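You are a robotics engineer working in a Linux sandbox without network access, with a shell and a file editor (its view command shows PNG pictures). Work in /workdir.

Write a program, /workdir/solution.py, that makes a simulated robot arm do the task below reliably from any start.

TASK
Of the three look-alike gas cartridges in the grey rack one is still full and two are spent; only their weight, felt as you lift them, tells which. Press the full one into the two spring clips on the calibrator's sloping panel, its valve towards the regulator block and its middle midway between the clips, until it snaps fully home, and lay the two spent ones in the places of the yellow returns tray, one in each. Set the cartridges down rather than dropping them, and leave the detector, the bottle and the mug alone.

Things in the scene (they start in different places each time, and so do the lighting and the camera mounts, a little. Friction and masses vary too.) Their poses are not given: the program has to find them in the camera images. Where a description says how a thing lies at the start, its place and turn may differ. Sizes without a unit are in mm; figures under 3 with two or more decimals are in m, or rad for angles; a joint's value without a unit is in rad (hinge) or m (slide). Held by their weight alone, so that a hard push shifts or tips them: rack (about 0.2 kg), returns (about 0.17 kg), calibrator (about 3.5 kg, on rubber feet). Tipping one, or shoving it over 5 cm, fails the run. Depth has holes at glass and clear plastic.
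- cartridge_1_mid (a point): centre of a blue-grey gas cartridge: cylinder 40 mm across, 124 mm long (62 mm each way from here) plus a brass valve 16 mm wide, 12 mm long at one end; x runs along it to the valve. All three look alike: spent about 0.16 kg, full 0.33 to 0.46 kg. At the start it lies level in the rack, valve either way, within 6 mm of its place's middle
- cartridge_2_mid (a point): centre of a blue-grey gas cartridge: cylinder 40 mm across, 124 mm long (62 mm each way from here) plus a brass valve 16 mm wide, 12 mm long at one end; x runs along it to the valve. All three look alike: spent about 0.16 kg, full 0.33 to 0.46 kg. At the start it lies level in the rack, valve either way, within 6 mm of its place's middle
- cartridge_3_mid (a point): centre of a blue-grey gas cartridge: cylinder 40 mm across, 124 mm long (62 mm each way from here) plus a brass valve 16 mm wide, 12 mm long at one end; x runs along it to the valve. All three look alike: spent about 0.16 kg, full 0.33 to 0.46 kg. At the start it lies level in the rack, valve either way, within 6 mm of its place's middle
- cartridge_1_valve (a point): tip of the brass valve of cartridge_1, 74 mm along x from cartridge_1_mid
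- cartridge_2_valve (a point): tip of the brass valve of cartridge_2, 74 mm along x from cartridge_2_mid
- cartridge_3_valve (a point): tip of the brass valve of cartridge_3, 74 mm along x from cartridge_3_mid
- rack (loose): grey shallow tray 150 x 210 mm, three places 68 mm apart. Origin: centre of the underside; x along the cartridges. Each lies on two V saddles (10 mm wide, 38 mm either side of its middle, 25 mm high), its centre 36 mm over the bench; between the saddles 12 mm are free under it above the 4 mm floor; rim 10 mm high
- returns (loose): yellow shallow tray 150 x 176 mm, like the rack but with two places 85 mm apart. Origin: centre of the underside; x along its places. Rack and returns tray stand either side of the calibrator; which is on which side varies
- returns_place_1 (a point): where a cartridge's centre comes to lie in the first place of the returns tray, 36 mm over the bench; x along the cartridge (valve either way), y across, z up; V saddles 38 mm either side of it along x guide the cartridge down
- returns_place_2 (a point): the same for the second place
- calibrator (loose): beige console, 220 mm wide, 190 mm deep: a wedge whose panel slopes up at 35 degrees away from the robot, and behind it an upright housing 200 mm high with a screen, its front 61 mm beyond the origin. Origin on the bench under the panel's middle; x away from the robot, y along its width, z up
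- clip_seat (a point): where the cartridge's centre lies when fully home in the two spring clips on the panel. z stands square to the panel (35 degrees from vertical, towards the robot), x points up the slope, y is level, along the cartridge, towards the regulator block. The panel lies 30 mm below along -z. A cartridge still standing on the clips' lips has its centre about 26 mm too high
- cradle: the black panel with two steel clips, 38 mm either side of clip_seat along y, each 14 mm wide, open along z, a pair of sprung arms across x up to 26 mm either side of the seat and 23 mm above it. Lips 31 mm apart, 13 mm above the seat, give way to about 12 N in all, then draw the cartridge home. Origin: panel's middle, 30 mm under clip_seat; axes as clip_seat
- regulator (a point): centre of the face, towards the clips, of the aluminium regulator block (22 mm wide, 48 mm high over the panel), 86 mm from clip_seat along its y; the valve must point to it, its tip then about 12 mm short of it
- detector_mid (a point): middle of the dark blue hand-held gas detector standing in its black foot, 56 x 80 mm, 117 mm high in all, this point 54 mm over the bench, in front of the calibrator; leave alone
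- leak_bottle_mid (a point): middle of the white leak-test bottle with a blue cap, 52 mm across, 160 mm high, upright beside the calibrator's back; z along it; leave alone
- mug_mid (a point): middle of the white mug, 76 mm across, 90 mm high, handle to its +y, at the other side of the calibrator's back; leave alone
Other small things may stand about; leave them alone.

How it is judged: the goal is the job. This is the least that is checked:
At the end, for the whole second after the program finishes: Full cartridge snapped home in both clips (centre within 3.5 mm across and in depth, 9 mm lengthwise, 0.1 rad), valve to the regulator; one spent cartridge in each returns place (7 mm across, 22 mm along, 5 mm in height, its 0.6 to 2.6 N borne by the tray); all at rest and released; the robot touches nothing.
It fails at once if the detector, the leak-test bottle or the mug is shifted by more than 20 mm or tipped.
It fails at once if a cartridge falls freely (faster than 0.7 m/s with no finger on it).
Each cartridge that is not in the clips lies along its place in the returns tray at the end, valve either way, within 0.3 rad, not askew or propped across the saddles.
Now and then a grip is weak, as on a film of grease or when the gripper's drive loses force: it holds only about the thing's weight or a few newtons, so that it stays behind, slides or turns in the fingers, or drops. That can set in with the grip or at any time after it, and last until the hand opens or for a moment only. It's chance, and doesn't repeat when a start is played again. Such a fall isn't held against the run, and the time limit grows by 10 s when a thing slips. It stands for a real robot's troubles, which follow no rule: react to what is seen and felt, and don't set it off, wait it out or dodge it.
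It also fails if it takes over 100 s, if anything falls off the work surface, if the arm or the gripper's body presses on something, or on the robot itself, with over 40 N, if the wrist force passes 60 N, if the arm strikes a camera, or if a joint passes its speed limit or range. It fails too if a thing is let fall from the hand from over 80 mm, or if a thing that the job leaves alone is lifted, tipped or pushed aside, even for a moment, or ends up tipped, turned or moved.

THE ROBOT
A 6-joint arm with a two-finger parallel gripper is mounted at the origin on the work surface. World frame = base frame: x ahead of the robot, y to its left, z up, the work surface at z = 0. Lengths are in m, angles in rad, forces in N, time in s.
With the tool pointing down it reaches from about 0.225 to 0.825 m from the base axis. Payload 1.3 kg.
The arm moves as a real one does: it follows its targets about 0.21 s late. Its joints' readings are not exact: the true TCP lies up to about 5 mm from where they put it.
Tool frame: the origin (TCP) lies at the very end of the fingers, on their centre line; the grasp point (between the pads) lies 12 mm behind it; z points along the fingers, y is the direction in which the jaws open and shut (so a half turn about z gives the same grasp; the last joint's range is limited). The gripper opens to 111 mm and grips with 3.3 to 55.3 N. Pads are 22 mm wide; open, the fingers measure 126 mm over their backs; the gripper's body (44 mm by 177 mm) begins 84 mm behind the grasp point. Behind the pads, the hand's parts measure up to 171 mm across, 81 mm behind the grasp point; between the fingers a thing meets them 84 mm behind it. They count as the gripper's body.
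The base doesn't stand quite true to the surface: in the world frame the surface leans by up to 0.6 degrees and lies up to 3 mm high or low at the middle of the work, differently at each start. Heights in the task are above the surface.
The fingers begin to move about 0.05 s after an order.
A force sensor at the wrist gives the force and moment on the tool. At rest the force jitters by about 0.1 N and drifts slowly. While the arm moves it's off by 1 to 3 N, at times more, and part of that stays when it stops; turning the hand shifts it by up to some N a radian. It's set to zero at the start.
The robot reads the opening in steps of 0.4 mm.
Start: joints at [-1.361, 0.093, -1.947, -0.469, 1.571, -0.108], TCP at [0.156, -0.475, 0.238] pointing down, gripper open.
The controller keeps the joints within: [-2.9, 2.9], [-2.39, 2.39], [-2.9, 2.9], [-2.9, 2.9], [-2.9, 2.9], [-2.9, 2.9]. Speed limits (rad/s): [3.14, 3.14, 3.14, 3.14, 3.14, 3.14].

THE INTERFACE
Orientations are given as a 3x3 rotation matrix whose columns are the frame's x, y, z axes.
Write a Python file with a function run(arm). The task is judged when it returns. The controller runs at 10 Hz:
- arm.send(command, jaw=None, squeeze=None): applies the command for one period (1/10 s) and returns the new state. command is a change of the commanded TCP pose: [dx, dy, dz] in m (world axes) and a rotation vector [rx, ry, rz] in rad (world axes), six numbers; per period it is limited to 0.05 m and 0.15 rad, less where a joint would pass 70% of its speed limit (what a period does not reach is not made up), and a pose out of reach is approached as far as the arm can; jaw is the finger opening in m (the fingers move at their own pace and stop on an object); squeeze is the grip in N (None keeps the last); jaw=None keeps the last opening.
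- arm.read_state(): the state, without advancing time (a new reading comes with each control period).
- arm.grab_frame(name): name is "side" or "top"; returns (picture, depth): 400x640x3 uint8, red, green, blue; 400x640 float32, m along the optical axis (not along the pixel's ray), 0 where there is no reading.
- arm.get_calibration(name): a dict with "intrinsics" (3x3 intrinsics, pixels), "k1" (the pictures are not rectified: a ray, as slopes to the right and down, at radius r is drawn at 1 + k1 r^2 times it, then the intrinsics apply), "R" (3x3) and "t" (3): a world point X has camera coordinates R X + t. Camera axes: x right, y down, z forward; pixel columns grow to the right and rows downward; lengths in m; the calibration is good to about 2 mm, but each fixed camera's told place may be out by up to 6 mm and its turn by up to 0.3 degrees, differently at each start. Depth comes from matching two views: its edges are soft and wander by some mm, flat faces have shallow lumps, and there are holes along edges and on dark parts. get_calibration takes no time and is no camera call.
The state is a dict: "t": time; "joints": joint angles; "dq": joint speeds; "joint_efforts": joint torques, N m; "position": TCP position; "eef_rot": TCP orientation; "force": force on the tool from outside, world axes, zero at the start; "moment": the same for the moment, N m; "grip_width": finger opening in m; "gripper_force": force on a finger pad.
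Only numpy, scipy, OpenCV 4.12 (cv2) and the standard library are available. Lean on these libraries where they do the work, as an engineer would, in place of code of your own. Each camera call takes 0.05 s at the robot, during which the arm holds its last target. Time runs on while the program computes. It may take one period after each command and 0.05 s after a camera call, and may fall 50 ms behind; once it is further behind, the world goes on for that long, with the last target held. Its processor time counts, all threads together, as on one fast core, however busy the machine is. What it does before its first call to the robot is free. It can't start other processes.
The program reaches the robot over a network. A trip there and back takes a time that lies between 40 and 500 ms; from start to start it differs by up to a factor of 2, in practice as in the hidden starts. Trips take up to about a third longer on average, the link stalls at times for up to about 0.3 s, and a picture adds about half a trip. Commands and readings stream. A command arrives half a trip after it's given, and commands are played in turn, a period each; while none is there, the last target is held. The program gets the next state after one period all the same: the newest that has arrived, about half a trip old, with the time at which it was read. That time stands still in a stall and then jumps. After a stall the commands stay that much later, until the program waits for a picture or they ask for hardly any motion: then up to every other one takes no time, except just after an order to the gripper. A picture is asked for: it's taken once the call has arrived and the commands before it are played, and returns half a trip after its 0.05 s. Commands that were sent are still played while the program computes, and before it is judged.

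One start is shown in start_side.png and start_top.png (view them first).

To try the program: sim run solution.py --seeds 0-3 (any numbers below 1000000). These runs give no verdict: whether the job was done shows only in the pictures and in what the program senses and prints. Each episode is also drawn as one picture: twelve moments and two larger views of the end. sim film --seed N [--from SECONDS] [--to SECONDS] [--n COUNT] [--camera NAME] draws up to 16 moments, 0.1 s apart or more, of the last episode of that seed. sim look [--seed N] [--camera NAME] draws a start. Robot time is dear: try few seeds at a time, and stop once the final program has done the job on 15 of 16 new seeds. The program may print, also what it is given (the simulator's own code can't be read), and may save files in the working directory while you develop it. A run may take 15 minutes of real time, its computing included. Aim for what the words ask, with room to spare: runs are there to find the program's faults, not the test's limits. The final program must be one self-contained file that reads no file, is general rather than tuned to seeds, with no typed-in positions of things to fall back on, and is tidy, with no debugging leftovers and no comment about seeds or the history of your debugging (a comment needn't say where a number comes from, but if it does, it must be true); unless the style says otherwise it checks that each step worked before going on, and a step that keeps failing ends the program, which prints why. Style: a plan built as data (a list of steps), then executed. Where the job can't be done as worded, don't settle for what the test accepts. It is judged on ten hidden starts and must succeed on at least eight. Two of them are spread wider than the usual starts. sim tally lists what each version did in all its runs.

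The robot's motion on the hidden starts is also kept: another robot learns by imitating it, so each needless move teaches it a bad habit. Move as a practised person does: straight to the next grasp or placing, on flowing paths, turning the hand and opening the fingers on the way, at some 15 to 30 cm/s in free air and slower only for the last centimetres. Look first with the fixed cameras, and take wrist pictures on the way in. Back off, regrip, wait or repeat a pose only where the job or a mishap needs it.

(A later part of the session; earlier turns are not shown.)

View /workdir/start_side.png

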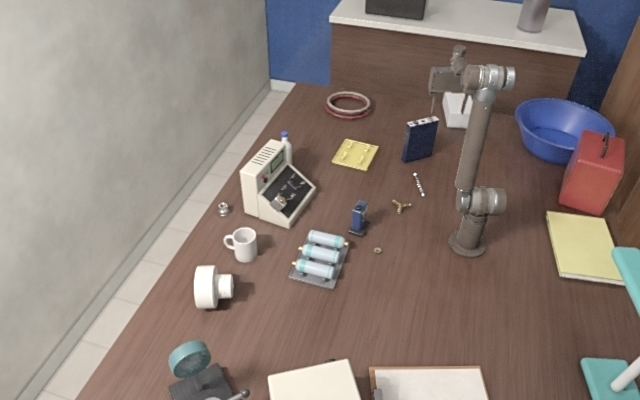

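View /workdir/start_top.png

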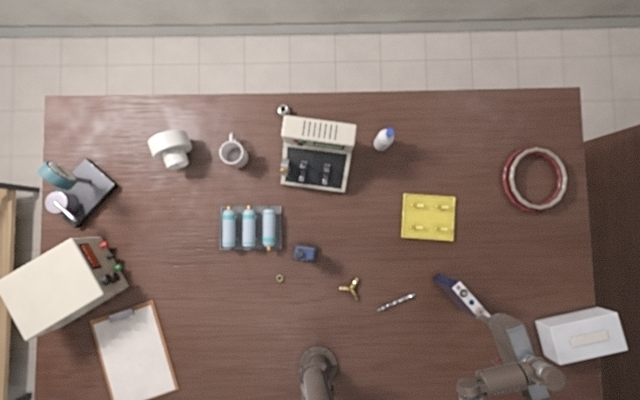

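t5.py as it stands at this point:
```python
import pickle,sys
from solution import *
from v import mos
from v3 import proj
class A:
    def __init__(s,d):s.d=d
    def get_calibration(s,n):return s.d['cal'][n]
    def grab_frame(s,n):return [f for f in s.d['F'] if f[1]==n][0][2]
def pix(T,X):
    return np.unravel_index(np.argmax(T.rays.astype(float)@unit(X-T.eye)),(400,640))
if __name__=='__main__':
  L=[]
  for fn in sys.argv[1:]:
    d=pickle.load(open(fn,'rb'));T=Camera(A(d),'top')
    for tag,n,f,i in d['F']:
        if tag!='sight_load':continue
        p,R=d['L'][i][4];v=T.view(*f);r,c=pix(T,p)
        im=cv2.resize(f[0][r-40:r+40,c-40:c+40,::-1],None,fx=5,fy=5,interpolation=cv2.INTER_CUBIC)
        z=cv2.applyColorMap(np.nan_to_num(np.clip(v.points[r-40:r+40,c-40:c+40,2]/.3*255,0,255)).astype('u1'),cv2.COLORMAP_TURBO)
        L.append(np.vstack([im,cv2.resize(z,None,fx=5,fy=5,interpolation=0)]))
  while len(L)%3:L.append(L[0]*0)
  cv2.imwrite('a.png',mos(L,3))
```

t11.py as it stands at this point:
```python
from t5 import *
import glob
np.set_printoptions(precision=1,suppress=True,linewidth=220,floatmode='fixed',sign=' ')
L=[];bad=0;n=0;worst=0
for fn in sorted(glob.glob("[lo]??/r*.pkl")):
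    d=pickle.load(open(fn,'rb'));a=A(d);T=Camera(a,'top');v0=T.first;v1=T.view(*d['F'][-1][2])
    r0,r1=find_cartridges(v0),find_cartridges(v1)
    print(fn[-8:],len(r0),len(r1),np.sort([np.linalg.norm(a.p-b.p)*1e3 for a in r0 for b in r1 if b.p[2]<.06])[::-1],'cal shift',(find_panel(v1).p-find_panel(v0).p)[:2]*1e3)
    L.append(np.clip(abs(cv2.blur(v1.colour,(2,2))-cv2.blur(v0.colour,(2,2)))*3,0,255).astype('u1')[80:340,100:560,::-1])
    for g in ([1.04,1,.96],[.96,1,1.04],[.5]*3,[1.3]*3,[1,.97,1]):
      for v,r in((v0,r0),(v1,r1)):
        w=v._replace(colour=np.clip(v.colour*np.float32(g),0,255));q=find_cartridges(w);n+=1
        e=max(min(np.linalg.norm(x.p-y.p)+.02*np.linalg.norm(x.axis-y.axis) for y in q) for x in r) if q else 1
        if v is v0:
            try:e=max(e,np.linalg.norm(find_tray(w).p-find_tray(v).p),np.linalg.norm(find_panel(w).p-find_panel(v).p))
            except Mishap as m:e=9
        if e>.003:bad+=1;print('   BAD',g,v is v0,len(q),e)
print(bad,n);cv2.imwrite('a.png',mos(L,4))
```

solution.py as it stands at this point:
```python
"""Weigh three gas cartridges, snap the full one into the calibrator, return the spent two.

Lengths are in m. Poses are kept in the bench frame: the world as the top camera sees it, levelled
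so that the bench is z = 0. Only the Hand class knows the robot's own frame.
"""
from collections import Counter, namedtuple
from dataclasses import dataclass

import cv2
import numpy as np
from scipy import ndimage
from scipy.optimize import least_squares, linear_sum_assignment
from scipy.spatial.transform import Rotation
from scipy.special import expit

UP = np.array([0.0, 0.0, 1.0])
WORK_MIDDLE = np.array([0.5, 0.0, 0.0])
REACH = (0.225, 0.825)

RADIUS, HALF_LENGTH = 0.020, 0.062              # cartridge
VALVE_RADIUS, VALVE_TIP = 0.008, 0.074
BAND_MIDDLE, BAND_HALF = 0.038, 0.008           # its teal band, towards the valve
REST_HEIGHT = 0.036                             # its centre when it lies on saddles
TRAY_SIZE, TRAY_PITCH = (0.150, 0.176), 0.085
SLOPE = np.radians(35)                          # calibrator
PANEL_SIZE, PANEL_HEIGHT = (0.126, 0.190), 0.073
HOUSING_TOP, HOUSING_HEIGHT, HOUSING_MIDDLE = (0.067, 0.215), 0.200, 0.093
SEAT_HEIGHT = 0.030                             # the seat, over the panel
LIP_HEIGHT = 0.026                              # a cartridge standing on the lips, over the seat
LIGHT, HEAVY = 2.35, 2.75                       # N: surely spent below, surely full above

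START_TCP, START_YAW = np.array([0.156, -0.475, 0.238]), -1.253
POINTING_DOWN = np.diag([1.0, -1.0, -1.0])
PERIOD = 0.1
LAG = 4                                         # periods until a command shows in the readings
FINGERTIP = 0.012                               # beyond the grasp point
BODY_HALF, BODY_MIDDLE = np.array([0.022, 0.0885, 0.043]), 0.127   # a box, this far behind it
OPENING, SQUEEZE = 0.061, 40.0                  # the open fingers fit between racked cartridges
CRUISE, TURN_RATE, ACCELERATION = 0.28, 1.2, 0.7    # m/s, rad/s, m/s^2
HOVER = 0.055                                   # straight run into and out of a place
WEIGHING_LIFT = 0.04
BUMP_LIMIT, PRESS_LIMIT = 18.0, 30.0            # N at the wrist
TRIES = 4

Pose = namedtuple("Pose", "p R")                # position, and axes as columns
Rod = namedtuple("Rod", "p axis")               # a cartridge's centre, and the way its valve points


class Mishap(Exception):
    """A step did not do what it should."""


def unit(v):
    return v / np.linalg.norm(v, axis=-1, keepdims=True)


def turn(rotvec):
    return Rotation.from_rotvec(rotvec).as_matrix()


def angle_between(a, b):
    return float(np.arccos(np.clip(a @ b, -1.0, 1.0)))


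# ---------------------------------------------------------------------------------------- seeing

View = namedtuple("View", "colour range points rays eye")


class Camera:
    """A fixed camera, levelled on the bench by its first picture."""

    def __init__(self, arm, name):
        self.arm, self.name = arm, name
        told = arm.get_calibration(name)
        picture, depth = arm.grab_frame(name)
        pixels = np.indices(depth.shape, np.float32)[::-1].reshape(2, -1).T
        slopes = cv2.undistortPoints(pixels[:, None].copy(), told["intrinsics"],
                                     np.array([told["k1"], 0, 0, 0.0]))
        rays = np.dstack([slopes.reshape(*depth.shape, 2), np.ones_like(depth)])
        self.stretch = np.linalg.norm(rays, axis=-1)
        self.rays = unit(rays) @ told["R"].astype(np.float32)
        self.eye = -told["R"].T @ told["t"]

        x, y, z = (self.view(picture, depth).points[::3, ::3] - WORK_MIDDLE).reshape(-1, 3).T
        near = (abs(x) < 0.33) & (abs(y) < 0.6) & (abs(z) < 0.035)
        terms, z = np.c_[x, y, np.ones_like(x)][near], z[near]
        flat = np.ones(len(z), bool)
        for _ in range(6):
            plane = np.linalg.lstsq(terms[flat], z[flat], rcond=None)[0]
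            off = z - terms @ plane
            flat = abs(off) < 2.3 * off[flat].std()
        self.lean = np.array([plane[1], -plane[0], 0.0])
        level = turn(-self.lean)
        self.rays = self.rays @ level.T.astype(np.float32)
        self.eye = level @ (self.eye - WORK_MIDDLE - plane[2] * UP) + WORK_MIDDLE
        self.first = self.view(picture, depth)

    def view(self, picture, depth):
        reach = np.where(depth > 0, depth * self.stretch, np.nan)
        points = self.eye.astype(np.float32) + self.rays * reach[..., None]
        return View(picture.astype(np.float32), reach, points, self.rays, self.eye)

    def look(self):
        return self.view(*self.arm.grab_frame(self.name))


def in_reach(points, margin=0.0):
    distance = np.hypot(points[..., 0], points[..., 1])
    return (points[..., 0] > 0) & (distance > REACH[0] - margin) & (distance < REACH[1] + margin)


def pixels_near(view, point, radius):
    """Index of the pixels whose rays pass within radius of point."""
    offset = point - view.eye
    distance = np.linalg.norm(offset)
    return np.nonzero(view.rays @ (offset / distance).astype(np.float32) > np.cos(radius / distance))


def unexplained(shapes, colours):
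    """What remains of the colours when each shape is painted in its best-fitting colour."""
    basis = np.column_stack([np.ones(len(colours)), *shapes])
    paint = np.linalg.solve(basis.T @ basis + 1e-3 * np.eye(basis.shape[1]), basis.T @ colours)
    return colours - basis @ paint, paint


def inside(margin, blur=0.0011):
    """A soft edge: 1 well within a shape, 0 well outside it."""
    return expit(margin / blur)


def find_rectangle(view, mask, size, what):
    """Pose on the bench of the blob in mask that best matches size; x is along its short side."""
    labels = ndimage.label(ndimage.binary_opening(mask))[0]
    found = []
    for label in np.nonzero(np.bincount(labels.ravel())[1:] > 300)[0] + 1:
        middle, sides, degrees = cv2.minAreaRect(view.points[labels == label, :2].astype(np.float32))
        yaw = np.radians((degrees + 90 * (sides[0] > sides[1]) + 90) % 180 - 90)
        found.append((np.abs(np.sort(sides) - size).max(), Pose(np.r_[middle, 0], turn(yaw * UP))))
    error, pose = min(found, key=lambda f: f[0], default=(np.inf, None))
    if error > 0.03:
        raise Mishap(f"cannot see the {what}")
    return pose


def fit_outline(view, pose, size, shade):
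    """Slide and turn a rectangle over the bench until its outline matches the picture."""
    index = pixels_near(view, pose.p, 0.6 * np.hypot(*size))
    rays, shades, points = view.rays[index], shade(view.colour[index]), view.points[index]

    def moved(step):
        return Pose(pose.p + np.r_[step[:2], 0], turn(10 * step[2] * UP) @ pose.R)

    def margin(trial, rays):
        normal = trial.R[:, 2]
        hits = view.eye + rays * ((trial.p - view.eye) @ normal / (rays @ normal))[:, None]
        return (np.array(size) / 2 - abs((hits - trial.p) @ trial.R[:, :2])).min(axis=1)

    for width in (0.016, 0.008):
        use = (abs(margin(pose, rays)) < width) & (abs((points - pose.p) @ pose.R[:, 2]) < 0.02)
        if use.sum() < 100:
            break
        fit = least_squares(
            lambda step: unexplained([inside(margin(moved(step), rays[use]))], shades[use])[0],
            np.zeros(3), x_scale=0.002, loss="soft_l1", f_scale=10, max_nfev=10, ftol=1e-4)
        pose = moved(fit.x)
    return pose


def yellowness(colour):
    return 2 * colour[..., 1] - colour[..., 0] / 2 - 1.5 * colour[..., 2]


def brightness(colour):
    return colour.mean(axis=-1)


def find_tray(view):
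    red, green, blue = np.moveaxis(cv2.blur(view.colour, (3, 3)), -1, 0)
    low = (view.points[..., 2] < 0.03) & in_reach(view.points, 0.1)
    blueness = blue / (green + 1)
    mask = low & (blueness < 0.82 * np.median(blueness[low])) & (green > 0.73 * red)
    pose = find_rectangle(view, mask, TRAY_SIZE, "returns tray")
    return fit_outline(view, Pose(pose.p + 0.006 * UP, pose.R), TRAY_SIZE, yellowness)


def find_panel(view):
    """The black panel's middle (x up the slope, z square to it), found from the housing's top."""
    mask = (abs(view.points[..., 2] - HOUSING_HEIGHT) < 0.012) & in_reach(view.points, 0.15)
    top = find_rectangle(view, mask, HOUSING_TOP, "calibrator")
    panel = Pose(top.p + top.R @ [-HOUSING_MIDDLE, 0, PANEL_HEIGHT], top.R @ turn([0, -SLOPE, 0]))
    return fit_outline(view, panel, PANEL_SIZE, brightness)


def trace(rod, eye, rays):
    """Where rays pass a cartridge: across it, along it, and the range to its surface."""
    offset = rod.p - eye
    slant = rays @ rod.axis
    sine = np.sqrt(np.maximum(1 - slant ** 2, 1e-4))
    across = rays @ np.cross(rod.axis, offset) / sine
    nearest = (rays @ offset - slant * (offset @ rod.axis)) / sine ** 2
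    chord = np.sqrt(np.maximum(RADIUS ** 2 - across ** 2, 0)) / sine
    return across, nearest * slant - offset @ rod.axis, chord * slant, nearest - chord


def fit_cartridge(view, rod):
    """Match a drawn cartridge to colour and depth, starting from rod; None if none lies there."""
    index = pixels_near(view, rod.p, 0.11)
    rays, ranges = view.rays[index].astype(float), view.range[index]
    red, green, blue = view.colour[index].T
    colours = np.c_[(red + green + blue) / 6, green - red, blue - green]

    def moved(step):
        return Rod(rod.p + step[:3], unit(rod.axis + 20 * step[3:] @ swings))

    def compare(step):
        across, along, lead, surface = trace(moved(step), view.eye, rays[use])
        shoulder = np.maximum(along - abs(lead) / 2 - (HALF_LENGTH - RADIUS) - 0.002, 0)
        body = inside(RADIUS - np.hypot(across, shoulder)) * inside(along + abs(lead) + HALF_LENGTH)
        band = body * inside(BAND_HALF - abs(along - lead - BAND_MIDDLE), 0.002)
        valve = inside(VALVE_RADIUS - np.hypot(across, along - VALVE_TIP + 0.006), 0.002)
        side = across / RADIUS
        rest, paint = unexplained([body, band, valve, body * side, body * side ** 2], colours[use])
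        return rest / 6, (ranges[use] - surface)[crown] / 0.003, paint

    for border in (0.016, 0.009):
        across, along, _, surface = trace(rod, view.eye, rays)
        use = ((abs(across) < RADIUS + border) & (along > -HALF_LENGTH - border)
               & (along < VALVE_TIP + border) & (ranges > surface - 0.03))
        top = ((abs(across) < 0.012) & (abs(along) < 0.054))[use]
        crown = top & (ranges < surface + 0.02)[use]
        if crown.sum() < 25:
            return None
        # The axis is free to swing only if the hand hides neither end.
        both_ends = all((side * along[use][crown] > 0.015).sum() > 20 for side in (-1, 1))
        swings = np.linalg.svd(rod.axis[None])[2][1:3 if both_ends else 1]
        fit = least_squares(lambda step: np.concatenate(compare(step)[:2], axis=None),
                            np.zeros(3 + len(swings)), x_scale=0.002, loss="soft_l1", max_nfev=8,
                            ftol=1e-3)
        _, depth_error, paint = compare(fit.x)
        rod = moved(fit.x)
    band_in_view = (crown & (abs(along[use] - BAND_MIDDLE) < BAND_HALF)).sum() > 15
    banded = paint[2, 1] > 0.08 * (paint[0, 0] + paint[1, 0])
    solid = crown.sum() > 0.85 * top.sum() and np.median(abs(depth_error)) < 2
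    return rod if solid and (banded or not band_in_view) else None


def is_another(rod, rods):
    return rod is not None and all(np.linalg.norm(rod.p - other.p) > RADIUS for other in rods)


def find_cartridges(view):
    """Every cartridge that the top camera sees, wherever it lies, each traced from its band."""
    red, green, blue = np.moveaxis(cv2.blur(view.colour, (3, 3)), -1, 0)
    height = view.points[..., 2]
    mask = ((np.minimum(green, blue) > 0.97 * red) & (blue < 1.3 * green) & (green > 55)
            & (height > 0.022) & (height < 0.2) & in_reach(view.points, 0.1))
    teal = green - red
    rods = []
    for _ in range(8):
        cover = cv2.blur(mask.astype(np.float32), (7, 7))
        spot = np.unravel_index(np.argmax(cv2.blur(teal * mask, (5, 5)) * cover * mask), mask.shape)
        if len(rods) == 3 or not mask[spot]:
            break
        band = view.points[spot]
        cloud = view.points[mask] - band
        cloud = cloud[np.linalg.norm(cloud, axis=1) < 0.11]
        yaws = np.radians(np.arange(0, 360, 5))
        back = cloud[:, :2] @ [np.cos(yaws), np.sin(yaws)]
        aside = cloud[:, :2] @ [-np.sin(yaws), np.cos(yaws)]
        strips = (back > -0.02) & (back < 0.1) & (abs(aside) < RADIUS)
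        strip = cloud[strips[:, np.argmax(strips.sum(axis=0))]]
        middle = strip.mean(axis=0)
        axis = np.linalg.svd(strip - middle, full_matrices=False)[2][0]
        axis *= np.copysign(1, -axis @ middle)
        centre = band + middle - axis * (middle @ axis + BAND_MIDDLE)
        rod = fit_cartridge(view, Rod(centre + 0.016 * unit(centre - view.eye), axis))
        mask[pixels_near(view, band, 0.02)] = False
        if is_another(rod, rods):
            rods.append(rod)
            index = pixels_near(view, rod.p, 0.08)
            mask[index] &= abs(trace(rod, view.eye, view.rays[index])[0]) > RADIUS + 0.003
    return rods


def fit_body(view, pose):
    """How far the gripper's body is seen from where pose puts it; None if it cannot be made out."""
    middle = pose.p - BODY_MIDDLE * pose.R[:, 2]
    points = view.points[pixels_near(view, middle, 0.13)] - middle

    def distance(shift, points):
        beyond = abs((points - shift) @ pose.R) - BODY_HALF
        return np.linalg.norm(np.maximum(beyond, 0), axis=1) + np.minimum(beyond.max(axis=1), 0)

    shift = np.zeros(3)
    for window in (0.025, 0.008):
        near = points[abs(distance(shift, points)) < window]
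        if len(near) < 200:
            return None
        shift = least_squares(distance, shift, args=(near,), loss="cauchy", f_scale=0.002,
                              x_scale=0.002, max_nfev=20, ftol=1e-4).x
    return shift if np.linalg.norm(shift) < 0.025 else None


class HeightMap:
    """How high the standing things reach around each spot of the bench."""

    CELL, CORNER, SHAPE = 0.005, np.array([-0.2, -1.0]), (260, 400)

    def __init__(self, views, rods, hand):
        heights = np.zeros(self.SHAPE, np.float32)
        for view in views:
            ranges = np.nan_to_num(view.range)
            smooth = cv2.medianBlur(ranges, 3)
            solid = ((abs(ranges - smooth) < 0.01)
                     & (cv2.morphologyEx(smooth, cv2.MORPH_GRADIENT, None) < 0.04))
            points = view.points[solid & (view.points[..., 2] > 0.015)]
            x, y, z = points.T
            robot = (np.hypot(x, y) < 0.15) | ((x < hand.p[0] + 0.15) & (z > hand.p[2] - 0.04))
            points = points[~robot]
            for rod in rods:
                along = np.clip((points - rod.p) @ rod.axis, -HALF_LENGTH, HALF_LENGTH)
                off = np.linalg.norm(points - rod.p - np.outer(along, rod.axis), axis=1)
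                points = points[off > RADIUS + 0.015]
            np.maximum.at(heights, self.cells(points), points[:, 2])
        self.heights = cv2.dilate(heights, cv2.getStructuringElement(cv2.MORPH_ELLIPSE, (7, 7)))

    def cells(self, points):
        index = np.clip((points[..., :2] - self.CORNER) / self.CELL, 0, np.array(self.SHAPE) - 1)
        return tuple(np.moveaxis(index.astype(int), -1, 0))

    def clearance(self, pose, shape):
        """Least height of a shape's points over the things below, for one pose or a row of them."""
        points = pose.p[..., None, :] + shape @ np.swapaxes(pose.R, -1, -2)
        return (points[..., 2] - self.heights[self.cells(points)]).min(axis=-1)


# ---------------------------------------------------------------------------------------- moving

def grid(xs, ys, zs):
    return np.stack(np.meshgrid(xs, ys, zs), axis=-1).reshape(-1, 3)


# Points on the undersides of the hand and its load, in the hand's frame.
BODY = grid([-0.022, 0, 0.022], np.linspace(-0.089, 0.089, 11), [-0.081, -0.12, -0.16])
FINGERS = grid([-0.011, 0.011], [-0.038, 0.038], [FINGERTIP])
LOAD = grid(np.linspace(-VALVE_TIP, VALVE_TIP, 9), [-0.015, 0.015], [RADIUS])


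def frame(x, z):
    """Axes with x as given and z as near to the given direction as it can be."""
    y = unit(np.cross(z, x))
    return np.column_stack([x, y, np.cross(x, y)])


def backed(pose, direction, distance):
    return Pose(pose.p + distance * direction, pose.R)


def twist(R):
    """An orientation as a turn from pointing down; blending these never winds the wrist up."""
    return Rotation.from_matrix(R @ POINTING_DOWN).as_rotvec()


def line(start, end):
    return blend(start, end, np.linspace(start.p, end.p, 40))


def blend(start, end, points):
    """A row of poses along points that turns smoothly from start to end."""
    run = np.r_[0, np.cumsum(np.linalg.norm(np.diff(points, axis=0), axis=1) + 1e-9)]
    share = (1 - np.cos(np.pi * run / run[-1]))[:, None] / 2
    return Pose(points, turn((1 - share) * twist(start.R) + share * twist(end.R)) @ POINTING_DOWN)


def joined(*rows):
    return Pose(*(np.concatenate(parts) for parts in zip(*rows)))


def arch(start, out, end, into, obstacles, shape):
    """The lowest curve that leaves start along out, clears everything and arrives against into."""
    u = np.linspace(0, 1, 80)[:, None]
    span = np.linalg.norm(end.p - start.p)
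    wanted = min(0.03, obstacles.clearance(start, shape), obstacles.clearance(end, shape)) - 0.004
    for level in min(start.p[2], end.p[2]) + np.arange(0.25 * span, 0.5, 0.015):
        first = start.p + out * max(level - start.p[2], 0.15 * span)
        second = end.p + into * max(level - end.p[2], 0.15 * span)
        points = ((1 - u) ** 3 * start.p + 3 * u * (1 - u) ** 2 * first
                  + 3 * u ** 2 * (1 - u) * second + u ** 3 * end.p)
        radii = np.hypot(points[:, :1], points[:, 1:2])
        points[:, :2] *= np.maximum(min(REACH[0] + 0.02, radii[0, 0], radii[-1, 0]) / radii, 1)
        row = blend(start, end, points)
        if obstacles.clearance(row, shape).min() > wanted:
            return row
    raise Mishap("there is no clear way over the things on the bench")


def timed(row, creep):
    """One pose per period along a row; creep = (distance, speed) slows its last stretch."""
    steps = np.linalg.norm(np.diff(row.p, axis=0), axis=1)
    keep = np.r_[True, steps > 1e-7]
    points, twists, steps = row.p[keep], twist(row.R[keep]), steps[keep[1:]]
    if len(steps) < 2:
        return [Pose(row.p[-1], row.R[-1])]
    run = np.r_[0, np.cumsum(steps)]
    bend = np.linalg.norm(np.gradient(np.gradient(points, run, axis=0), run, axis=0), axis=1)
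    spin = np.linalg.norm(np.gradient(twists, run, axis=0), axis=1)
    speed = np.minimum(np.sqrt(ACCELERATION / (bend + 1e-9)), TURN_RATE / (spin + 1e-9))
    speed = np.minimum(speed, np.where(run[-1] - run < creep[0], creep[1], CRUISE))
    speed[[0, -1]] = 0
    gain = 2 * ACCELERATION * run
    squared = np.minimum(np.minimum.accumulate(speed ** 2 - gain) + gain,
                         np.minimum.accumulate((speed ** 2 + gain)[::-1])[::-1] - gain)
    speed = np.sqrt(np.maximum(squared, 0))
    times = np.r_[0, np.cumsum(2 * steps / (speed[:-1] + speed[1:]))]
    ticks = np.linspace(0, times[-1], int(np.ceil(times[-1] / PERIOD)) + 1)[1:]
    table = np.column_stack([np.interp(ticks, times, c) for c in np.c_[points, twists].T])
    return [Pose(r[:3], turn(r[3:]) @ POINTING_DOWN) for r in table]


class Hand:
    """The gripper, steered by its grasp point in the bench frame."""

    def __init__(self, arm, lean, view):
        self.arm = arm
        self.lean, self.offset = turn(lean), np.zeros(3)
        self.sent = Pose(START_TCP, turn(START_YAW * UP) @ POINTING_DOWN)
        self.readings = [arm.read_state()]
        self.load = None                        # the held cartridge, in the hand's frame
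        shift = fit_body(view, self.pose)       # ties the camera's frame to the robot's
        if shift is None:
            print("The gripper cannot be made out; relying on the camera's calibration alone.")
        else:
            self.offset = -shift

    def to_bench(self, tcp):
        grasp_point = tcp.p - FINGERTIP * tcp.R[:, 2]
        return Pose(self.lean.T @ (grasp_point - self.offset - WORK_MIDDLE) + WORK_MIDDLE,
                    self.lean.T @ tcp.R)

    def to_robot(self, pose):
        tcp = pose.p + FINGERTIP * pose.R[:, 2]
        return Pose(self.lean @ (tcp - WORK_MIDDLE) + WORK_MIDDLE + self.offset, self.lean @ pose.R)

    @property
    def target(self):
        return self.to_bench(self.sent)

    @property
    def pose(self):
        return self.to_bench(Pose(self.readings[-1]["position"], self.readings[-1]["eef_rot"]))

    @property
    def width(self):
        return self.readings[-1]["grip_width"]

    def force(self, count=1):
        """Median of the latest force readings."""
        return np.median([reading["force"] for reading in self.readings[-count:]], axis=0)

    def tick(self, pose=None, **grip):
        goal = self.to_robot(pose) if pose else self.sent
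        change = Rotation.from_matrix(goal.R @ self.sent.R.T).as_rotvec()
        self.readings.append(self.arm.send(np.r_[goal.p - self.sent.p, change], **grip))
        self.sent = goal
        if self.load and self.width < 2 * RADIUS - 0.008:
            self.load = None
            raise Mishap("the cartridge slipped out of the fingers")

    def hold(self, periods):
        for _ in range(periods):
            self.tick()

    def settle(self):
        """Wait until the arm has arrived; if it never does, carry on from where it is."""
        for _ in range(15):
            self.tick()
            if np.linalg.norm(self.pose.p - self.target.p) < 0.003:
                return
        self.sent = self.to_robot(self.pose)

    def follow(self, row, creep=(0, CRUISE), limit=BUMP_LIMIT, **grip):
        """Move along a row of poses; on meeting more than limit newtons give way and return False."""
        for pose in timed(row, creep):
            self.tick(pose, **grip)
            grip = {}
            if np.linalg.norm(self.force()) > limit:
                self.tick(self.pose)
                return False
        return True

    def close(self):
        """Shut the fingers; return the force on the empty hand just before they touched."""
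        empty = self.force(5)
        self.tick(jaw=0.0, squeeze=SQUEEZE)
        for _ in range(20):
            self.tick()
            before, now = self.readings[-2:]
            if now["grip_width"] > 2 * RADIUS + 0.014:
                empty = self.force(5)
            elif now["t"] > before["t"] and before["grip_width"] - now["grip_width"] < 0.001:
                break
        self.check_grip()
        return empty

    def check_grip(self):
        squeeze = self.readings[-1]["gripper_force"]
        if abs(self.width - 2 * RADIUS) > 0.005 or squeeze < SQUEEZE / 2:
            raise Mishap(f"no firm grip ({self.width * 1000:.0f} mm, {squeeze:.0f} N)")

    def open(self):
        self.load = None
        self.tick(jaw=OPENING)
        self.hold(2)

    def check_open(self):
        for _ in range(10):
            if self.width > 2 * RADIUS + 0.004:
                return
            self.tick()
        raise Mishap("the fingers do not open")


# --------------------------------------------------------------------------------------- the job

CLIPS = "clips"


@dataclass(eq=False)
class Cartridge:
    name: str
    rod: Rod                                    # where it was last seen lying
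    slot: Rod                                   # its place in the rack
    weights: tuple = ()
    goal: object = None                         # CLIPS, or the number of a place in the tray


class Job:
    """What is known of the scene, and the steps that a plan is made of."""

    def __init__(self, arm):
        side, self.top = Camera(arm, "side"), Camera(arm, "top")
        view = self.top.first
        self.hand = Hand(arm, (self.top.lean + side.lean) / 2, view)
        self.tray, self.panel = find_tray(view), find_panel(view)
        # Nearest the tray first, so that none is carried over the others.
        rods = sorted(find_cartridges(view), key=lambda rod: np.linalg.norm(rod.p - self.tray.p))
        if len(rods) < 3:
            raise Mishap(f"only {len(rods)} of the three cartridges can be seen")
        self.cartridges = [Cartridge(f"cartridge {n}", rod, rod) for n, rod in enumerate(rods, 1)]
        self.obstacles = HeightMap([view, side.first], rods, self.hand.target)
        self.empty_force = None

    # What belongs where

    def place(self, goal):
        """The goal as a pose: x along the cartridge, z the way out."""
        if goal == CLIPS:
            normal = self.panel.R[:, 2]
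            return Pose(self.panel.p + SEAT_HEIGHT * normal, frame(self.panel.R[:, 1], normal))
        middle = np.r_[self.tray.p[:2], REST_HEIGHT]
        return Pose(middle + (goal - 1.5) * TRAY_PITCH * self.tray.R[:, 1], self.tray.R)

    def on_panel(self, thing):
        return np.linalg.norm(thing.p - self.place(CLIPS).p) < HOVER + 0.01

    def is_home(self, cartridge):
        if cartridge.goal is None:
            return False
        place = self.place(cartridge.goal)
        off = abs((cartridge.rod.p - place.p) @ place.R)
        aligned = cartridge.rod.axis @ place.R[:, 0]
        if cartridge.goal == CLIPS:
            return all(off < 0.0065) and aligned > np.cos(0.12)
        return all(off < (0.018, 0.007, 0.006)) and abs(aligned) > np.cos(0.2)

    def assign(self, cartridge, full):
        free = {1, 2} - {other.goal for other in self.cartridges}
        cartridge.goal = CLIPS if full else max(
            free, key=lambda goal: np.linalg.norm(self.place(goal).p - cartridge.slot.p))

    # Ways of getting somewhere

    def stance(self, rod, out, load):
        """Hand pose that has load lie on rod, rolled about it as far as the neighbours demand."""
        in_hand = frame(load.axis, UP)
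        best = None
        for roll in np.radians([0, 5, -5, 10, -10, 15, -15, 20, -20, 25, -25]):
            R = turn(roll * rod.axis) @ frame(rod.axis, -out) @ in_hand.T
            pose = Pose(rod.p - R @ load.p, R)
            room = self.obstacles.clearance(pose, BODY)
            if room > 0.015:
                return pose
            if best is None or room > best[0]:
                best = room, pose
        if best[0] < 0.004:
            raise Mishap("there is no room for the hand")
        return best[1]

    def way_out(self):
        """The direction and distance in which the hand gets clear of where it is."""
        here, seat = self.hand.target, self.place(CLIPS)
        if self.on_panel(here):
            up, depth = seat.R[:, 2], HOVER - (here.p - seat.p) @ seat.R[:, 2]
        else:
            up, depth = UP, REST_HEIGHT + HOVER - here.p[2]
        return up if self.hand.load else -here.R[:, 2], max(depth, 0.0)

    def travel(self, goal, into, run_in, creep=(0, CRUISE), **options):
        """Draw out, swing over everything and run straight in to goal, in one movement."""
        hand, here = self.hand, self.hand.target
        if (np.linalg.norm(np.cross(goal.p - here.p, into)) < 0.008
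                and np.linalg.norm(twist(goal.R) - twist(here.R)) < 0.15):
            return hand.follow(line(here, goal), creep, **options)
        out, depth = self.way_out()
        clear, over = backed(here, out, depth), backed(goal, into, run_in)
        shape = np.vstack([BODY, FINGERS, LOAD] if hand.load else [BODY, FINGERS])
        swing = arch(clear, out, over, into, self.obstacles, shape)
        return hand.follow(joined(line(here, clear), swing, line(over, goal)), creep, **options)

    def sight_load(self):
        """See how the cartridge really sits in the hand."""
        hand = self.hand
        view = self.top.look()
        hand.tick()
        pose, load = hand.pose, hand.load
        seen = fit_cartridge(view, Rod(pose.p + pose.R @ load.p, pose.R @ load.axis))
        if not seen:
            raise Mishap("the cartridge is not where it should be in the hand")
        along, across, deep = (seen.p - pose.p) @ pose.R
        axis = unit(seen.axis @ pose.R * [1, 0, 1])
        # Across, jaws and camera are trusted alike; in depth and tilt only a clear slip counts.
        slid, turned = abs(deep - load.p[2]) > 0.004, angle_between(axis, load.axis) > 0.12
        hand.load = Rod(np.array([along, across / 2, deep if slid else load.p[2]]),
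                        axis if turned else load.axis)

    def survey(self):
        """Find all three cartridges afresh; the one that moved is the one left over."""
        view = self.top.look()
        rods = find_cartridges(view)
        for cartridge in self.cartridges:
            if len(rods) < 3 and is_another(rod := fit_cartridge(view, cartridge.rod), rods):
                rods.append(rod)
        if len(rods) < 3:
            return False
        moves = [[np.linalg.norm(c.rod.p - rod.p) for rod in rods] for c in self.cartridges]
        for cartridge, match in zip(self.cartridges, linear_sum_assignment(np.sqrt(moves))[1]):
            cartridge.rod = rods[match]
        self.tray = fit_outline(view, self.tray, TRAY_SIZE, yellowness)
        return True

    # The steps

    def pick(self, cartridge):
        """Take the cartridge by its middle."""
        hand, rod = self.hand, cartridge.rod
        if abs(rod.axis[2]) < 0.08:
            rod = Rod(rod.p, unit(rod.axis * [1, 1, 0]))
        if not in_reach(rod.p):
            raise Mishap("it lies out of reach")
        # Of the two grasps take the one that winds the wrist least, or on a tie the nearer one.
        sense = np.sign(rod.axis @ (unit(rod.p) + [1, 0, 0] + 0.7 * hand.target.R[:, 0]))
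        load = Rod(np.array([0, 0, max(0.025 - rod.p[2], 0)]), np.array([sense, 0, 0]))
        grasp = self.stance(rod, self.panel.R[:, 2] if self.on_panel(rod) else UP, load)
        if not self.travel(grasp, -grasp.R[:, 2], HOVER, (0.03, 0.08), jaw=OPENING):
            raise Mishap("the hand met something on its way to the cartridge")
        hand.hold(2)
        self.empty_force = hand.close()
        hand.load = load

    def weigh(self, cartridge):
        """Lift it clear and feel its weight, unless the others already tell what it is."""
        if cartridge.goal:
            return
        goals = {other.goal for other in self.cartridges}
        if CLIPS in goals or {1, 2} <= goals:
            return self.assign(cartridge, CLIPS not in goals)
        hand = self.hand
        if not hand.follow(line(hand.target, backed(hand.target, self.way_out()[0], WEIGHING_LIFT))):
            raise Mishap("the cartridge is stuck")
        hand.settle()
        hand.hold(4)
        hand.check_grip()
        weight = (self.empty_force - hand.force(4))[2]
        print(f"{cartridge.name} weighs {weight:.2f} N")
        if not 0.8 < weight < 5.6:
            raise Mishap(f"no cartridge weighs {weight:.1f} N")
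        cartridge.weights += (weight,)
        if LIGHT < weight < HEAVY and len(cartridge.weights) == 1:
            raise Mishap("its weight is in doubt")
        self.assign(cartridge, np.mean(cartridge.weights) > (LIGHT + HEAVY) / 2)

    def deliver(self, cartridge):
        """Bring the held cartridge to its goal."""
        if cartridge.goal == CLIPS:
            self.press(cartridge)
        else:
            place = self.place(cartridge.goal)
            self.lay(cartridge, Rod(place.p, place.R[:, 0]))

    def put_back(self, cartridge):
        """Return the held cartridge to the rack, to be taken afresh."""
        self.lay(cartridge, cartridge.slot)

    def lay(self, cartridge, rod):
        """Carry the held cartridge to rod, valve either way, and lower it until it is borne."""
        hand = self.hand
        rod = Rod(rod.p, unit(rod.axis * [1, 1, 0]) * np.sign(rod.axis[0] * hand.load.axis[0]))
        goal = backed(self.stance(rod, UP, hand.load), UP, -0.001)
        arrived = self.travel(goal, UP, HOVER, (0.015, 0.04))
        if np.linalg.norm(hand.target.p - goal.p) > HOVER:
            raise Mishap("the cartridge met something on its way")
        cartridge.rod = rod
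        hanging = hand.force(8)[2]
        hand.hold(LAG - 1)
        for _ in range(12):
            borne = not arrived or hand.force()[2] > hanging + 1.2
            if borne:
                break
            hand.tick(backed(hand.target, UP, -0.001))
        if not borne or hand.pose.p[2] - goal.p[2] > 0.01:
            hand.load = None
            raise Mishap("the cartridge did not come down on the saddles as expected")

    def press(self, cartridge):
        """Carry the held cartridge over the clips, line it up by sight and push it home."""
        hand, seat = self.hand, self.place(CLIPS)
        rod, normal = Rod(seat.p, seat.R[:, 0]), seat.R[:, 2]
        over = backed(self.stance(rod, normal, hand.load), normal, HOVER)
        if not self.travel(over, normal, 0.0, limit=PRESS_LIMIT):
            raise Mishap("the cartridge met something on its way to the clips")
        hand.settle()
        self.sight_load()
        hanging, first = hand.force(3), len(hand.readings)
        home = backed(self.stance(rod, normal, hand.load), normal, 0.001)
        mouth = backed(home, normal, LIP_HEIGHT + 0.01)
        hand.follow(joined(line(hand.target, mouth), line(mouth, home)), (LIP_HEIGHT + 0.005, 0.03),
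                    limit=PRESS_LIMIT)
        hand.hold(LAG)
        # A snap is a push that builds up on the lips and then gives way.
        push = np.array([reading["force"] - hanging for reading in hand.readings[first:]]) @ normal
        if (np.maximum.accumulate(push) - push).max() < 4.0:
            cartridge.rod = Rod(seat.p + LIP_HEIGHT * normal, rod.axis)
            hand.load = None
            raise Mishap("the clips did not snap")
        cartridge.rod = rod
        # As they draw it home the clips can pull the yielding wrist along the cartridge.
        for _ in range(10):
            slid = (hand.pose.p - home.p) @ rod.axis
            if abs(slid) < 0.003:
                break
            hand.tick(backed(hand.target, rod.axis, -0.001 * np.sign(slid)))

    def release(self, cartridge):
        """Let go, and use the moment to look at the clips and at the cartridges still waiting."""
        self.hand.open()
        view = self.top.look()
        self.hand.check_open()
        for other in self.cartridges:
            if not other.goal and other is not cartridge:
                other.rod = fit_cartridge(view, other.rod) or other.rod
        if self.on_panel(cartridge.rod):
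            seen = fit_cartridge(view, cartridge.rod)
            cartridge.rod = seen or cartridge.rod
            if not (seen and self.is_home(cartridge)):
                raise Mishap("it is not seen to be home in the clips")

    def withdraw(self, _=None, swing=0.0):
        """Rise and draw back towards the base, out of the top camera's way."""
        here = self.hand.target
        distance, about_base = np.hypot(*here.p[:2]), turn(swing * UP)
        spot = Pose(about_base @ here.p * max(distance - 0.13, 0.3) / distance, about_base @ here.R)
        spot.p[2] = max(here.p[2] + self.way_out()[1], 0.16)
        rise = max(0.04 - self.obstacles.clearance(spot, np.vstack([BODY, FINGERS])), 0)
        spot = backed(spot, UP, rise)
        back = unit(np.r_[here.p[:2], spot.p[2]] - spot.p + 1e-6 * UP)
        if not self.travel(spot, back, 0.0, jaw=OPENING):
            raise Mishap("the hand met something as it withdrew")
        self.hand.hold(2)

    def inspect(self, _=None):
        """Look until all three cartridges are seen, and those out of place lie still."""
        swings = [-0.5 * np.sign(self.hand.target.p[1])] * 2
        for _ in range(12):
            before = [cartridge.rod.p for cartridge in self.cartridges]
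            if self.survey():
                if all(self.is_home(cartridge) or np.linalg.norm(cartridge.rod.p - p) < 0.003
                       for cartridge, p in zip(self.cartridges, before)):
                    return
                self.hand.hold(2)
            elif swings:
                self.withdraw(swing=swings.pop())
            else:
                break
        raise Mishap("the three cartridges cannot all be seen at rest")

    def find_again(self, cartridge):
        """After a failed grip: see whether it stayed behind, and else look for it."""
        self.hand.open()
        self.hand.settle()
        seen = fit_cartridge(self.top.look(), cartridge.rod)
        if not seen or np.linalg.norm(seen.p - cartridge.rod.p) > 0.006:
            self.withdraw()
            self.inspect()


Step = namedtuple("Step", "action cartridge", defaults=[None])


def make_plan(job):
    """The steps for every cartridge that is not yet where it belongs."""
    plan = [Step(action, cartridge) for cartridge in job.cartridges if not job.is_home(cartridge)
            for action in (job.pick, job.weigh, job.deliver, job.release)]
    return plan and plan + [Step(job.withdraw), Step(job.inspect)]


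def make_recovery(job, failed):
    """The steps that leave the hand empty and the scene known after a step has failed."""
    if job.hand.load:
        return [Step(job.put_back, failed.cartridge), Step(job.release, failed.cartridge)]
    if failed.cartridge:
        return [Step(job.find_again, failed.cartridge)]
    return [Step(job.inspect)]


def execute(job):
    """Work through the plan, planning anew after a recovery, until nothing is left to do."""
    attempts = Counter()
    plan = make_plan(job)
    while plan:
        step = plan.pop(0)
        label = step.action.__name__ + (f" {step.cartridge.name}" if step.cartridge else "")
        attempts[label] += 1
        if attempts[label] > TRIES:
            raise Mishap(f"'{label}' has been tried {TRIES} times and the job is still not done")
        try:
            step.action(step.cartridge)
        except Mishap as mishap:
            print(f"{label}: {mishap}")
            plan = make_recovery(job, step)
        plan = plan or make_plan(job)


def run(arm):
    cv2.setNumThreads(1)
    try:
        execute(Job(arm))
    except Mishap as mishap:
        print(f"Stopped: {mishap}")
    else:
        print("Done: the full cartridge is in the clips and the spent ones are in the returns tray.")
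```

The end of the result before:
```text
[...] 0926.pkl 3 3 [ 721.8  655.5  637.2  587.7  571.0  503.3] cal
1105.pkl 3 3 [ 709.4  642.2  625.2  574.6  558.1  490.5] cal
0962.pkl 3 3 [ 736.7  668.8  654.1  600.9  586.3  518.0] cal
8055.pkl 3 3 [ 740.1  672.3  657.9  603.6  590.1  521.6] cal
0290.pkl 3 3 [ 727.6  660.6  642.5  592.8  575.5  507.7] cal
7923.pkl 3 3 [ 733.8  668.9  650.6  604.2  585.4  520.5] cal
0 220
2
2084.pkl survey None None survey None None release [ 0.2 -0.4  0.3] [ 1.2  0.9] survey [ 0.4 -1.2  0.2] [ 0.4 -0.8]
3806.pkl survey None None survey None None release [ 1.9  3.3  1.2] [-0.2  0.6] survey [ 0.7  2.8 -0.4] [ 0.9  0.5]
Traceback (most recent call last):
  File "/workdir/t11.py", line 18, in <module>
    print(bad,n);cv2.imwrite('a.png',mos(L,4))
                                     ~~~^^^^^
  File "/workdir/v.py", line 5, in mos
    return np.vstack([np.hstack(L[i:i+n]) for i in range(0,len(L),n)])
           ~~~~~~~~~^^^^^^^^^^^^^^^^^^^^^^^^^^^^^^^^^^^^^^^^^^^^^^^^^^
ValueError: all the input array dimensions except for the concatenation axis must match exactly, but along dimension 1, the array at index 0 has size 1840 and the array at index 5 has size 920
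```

```bash
cd /workdir; cat > t13.py <<'E'
from t5 import *
import glob,solution,collections
C=collections.Counter()
for fn in sorted(glob.glob('[lo]??/r*.pkl')):
    d=pickle.load(open(fn,'rb'));T=Camera(A(d),'top');P,R=d['panel'];seat=P+.03*R[:,2]
    for tag,n,f,i in d['F']:
        if tag=='survey':C['survey',len(find_cartridges(T.view(*f)))]+=1
        if tag=='sight_load' and np.linalg.norm(d['L'][i-1][4][0]-seat)<.07:
            for e in(0,.008,-.008):C['hover',bool(fit_cartridge(T.view(*f),Rod(d['L'][i-1][4][0]+e*R[:,1]+e/2*R[:,0],R[:,1])))]+=1
        if tag=='find_again':
            print(fn,d['L'][i][3]['t'],[bool(fit_cartridge(T.view(*f),r)) for r in find_cartridges(T.first)])
print(C)
E
python3 t13.py; sim run solution.py --seeds 100-107 | sed 's/  peaks (forces.*limit)://' | grep -v printed:
```

```text
log/r220582661.pkl 11.7417 [True, True, False]
log/r220750918.pkl 6.1583 [True, True, True]
log/r220812084.pkl 7.3583 [True, True, False]
log/r220910073.pkl 5.7333 [True, True, True]
log/r220910073.pkl 14.525 [True, True, False]
log/r220973806.pkl 10.25 [True, True, False]
Counter({('hover', True): 66, ('survey', 3): 27, ('hover', False): 3, ('survey', 2): 1})
seed 100: ran (35.28 s, 0.14 s of it while the program computed)
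 {'wrist_N': 7.45, 'joint_speed': 0.32}
    cartridge 1 weighs 1.09 N
    cartridge 2 weighs 3.53 N
    Done: the full cartridge is in the clips and the spent ones are in the returns tray.
seed 101: ran (32.65 s, 0.14 s of it while the program computed)
 {'wrist_N': 8.78, 'joint_speed': 0.26}
    cartridge 1 weighs 1.72 N
    cartridge 2 weighs 4.23 N
    Done: the full cartridge is in the clips and the spent ones are in the returns tray.
seed 102: ran (33.3 s, 0.14 s of it while the program computed)
 {'wrist_N': 9.6, 'joint_speed': 0.55}
    cartridge 1 weighs 1.80 N
    cartridge 2 weighs 3.76 N
    Done: the full cartridge is in the clips and the spent ones are in the returns tray.
seed 103: ran (34.73 s, 0.15 s of it while the program computed)
 {'wrist_N': 7.8, 'joint_speed': 0.51}
    cartridge 1 weighs 1.72 N
    cartridge 2 weighs 1.38 N
    Done: the full cartridge is in the clips and the spent ones are in the returns tray.
seed 104: ran (34.18 s, 0.14 s of it while the program computed)
 {'wrist_N': 7.41, 'joint_speed': 0.53}
    cartridge 1 weighs 1.67 N
    cartridge 2 weighs 4.05 N
    Done: the full cartridge is in the clips and the spent ones are in the returns tray.
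seed 105: ran (33.17 s, 0.15 s of it while the program computed)
 {'wrist_N': 9.38, 'joint_speed': 0.54}
    cartridge 1 weighs 1.66 N
    cartridge 2 weighs 1.76 N
    Done: the full cartridge is in the clips and the spent ones are in the returns tray.
seed 106: ran (35.92 s, 0.15 s of it while the program computed)
 {'wrist_N': 6.65, 'joint_speed': 0.51}
    cartridge 1 weighs 1.90 N
    cartridge 2 weighs 1.56 N
    Done: the full cartridge is in the clips and the spent ones are in the returns tray.
seed 107: ran (33.54 s, 0.16 s of it while the program computed)
 {'wrist_N': 10.26, 'joint_speed': 0.28}
    cartridge 1 weighs 1.53 N
    cartridge 2 weighs 3.92 N
    Done: the full cartridge is in the clips and the spent ones are in the returns tray.
seed 100 drawn, picture: /workdir/pics/film_43_100.png
seed 101 drawn, picture: /workdir/pics/film_43_101.png
seed 102 drawn, picture: /workdir/pics/film_43_102.png
seed 103 drawn, picture: /workdir/pics/film_43_103.png
seed 104 drawn, picture: /workdir/pics/film_43_104.png
seed 105 drawn, picture: /workdir/pics/film_43_105.png
seed 106 drawn, picture: /workdir/pics/film_43_106.png
seed 107 drawn, picture: /workdir/pics/film_43_107.png
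8 run
```

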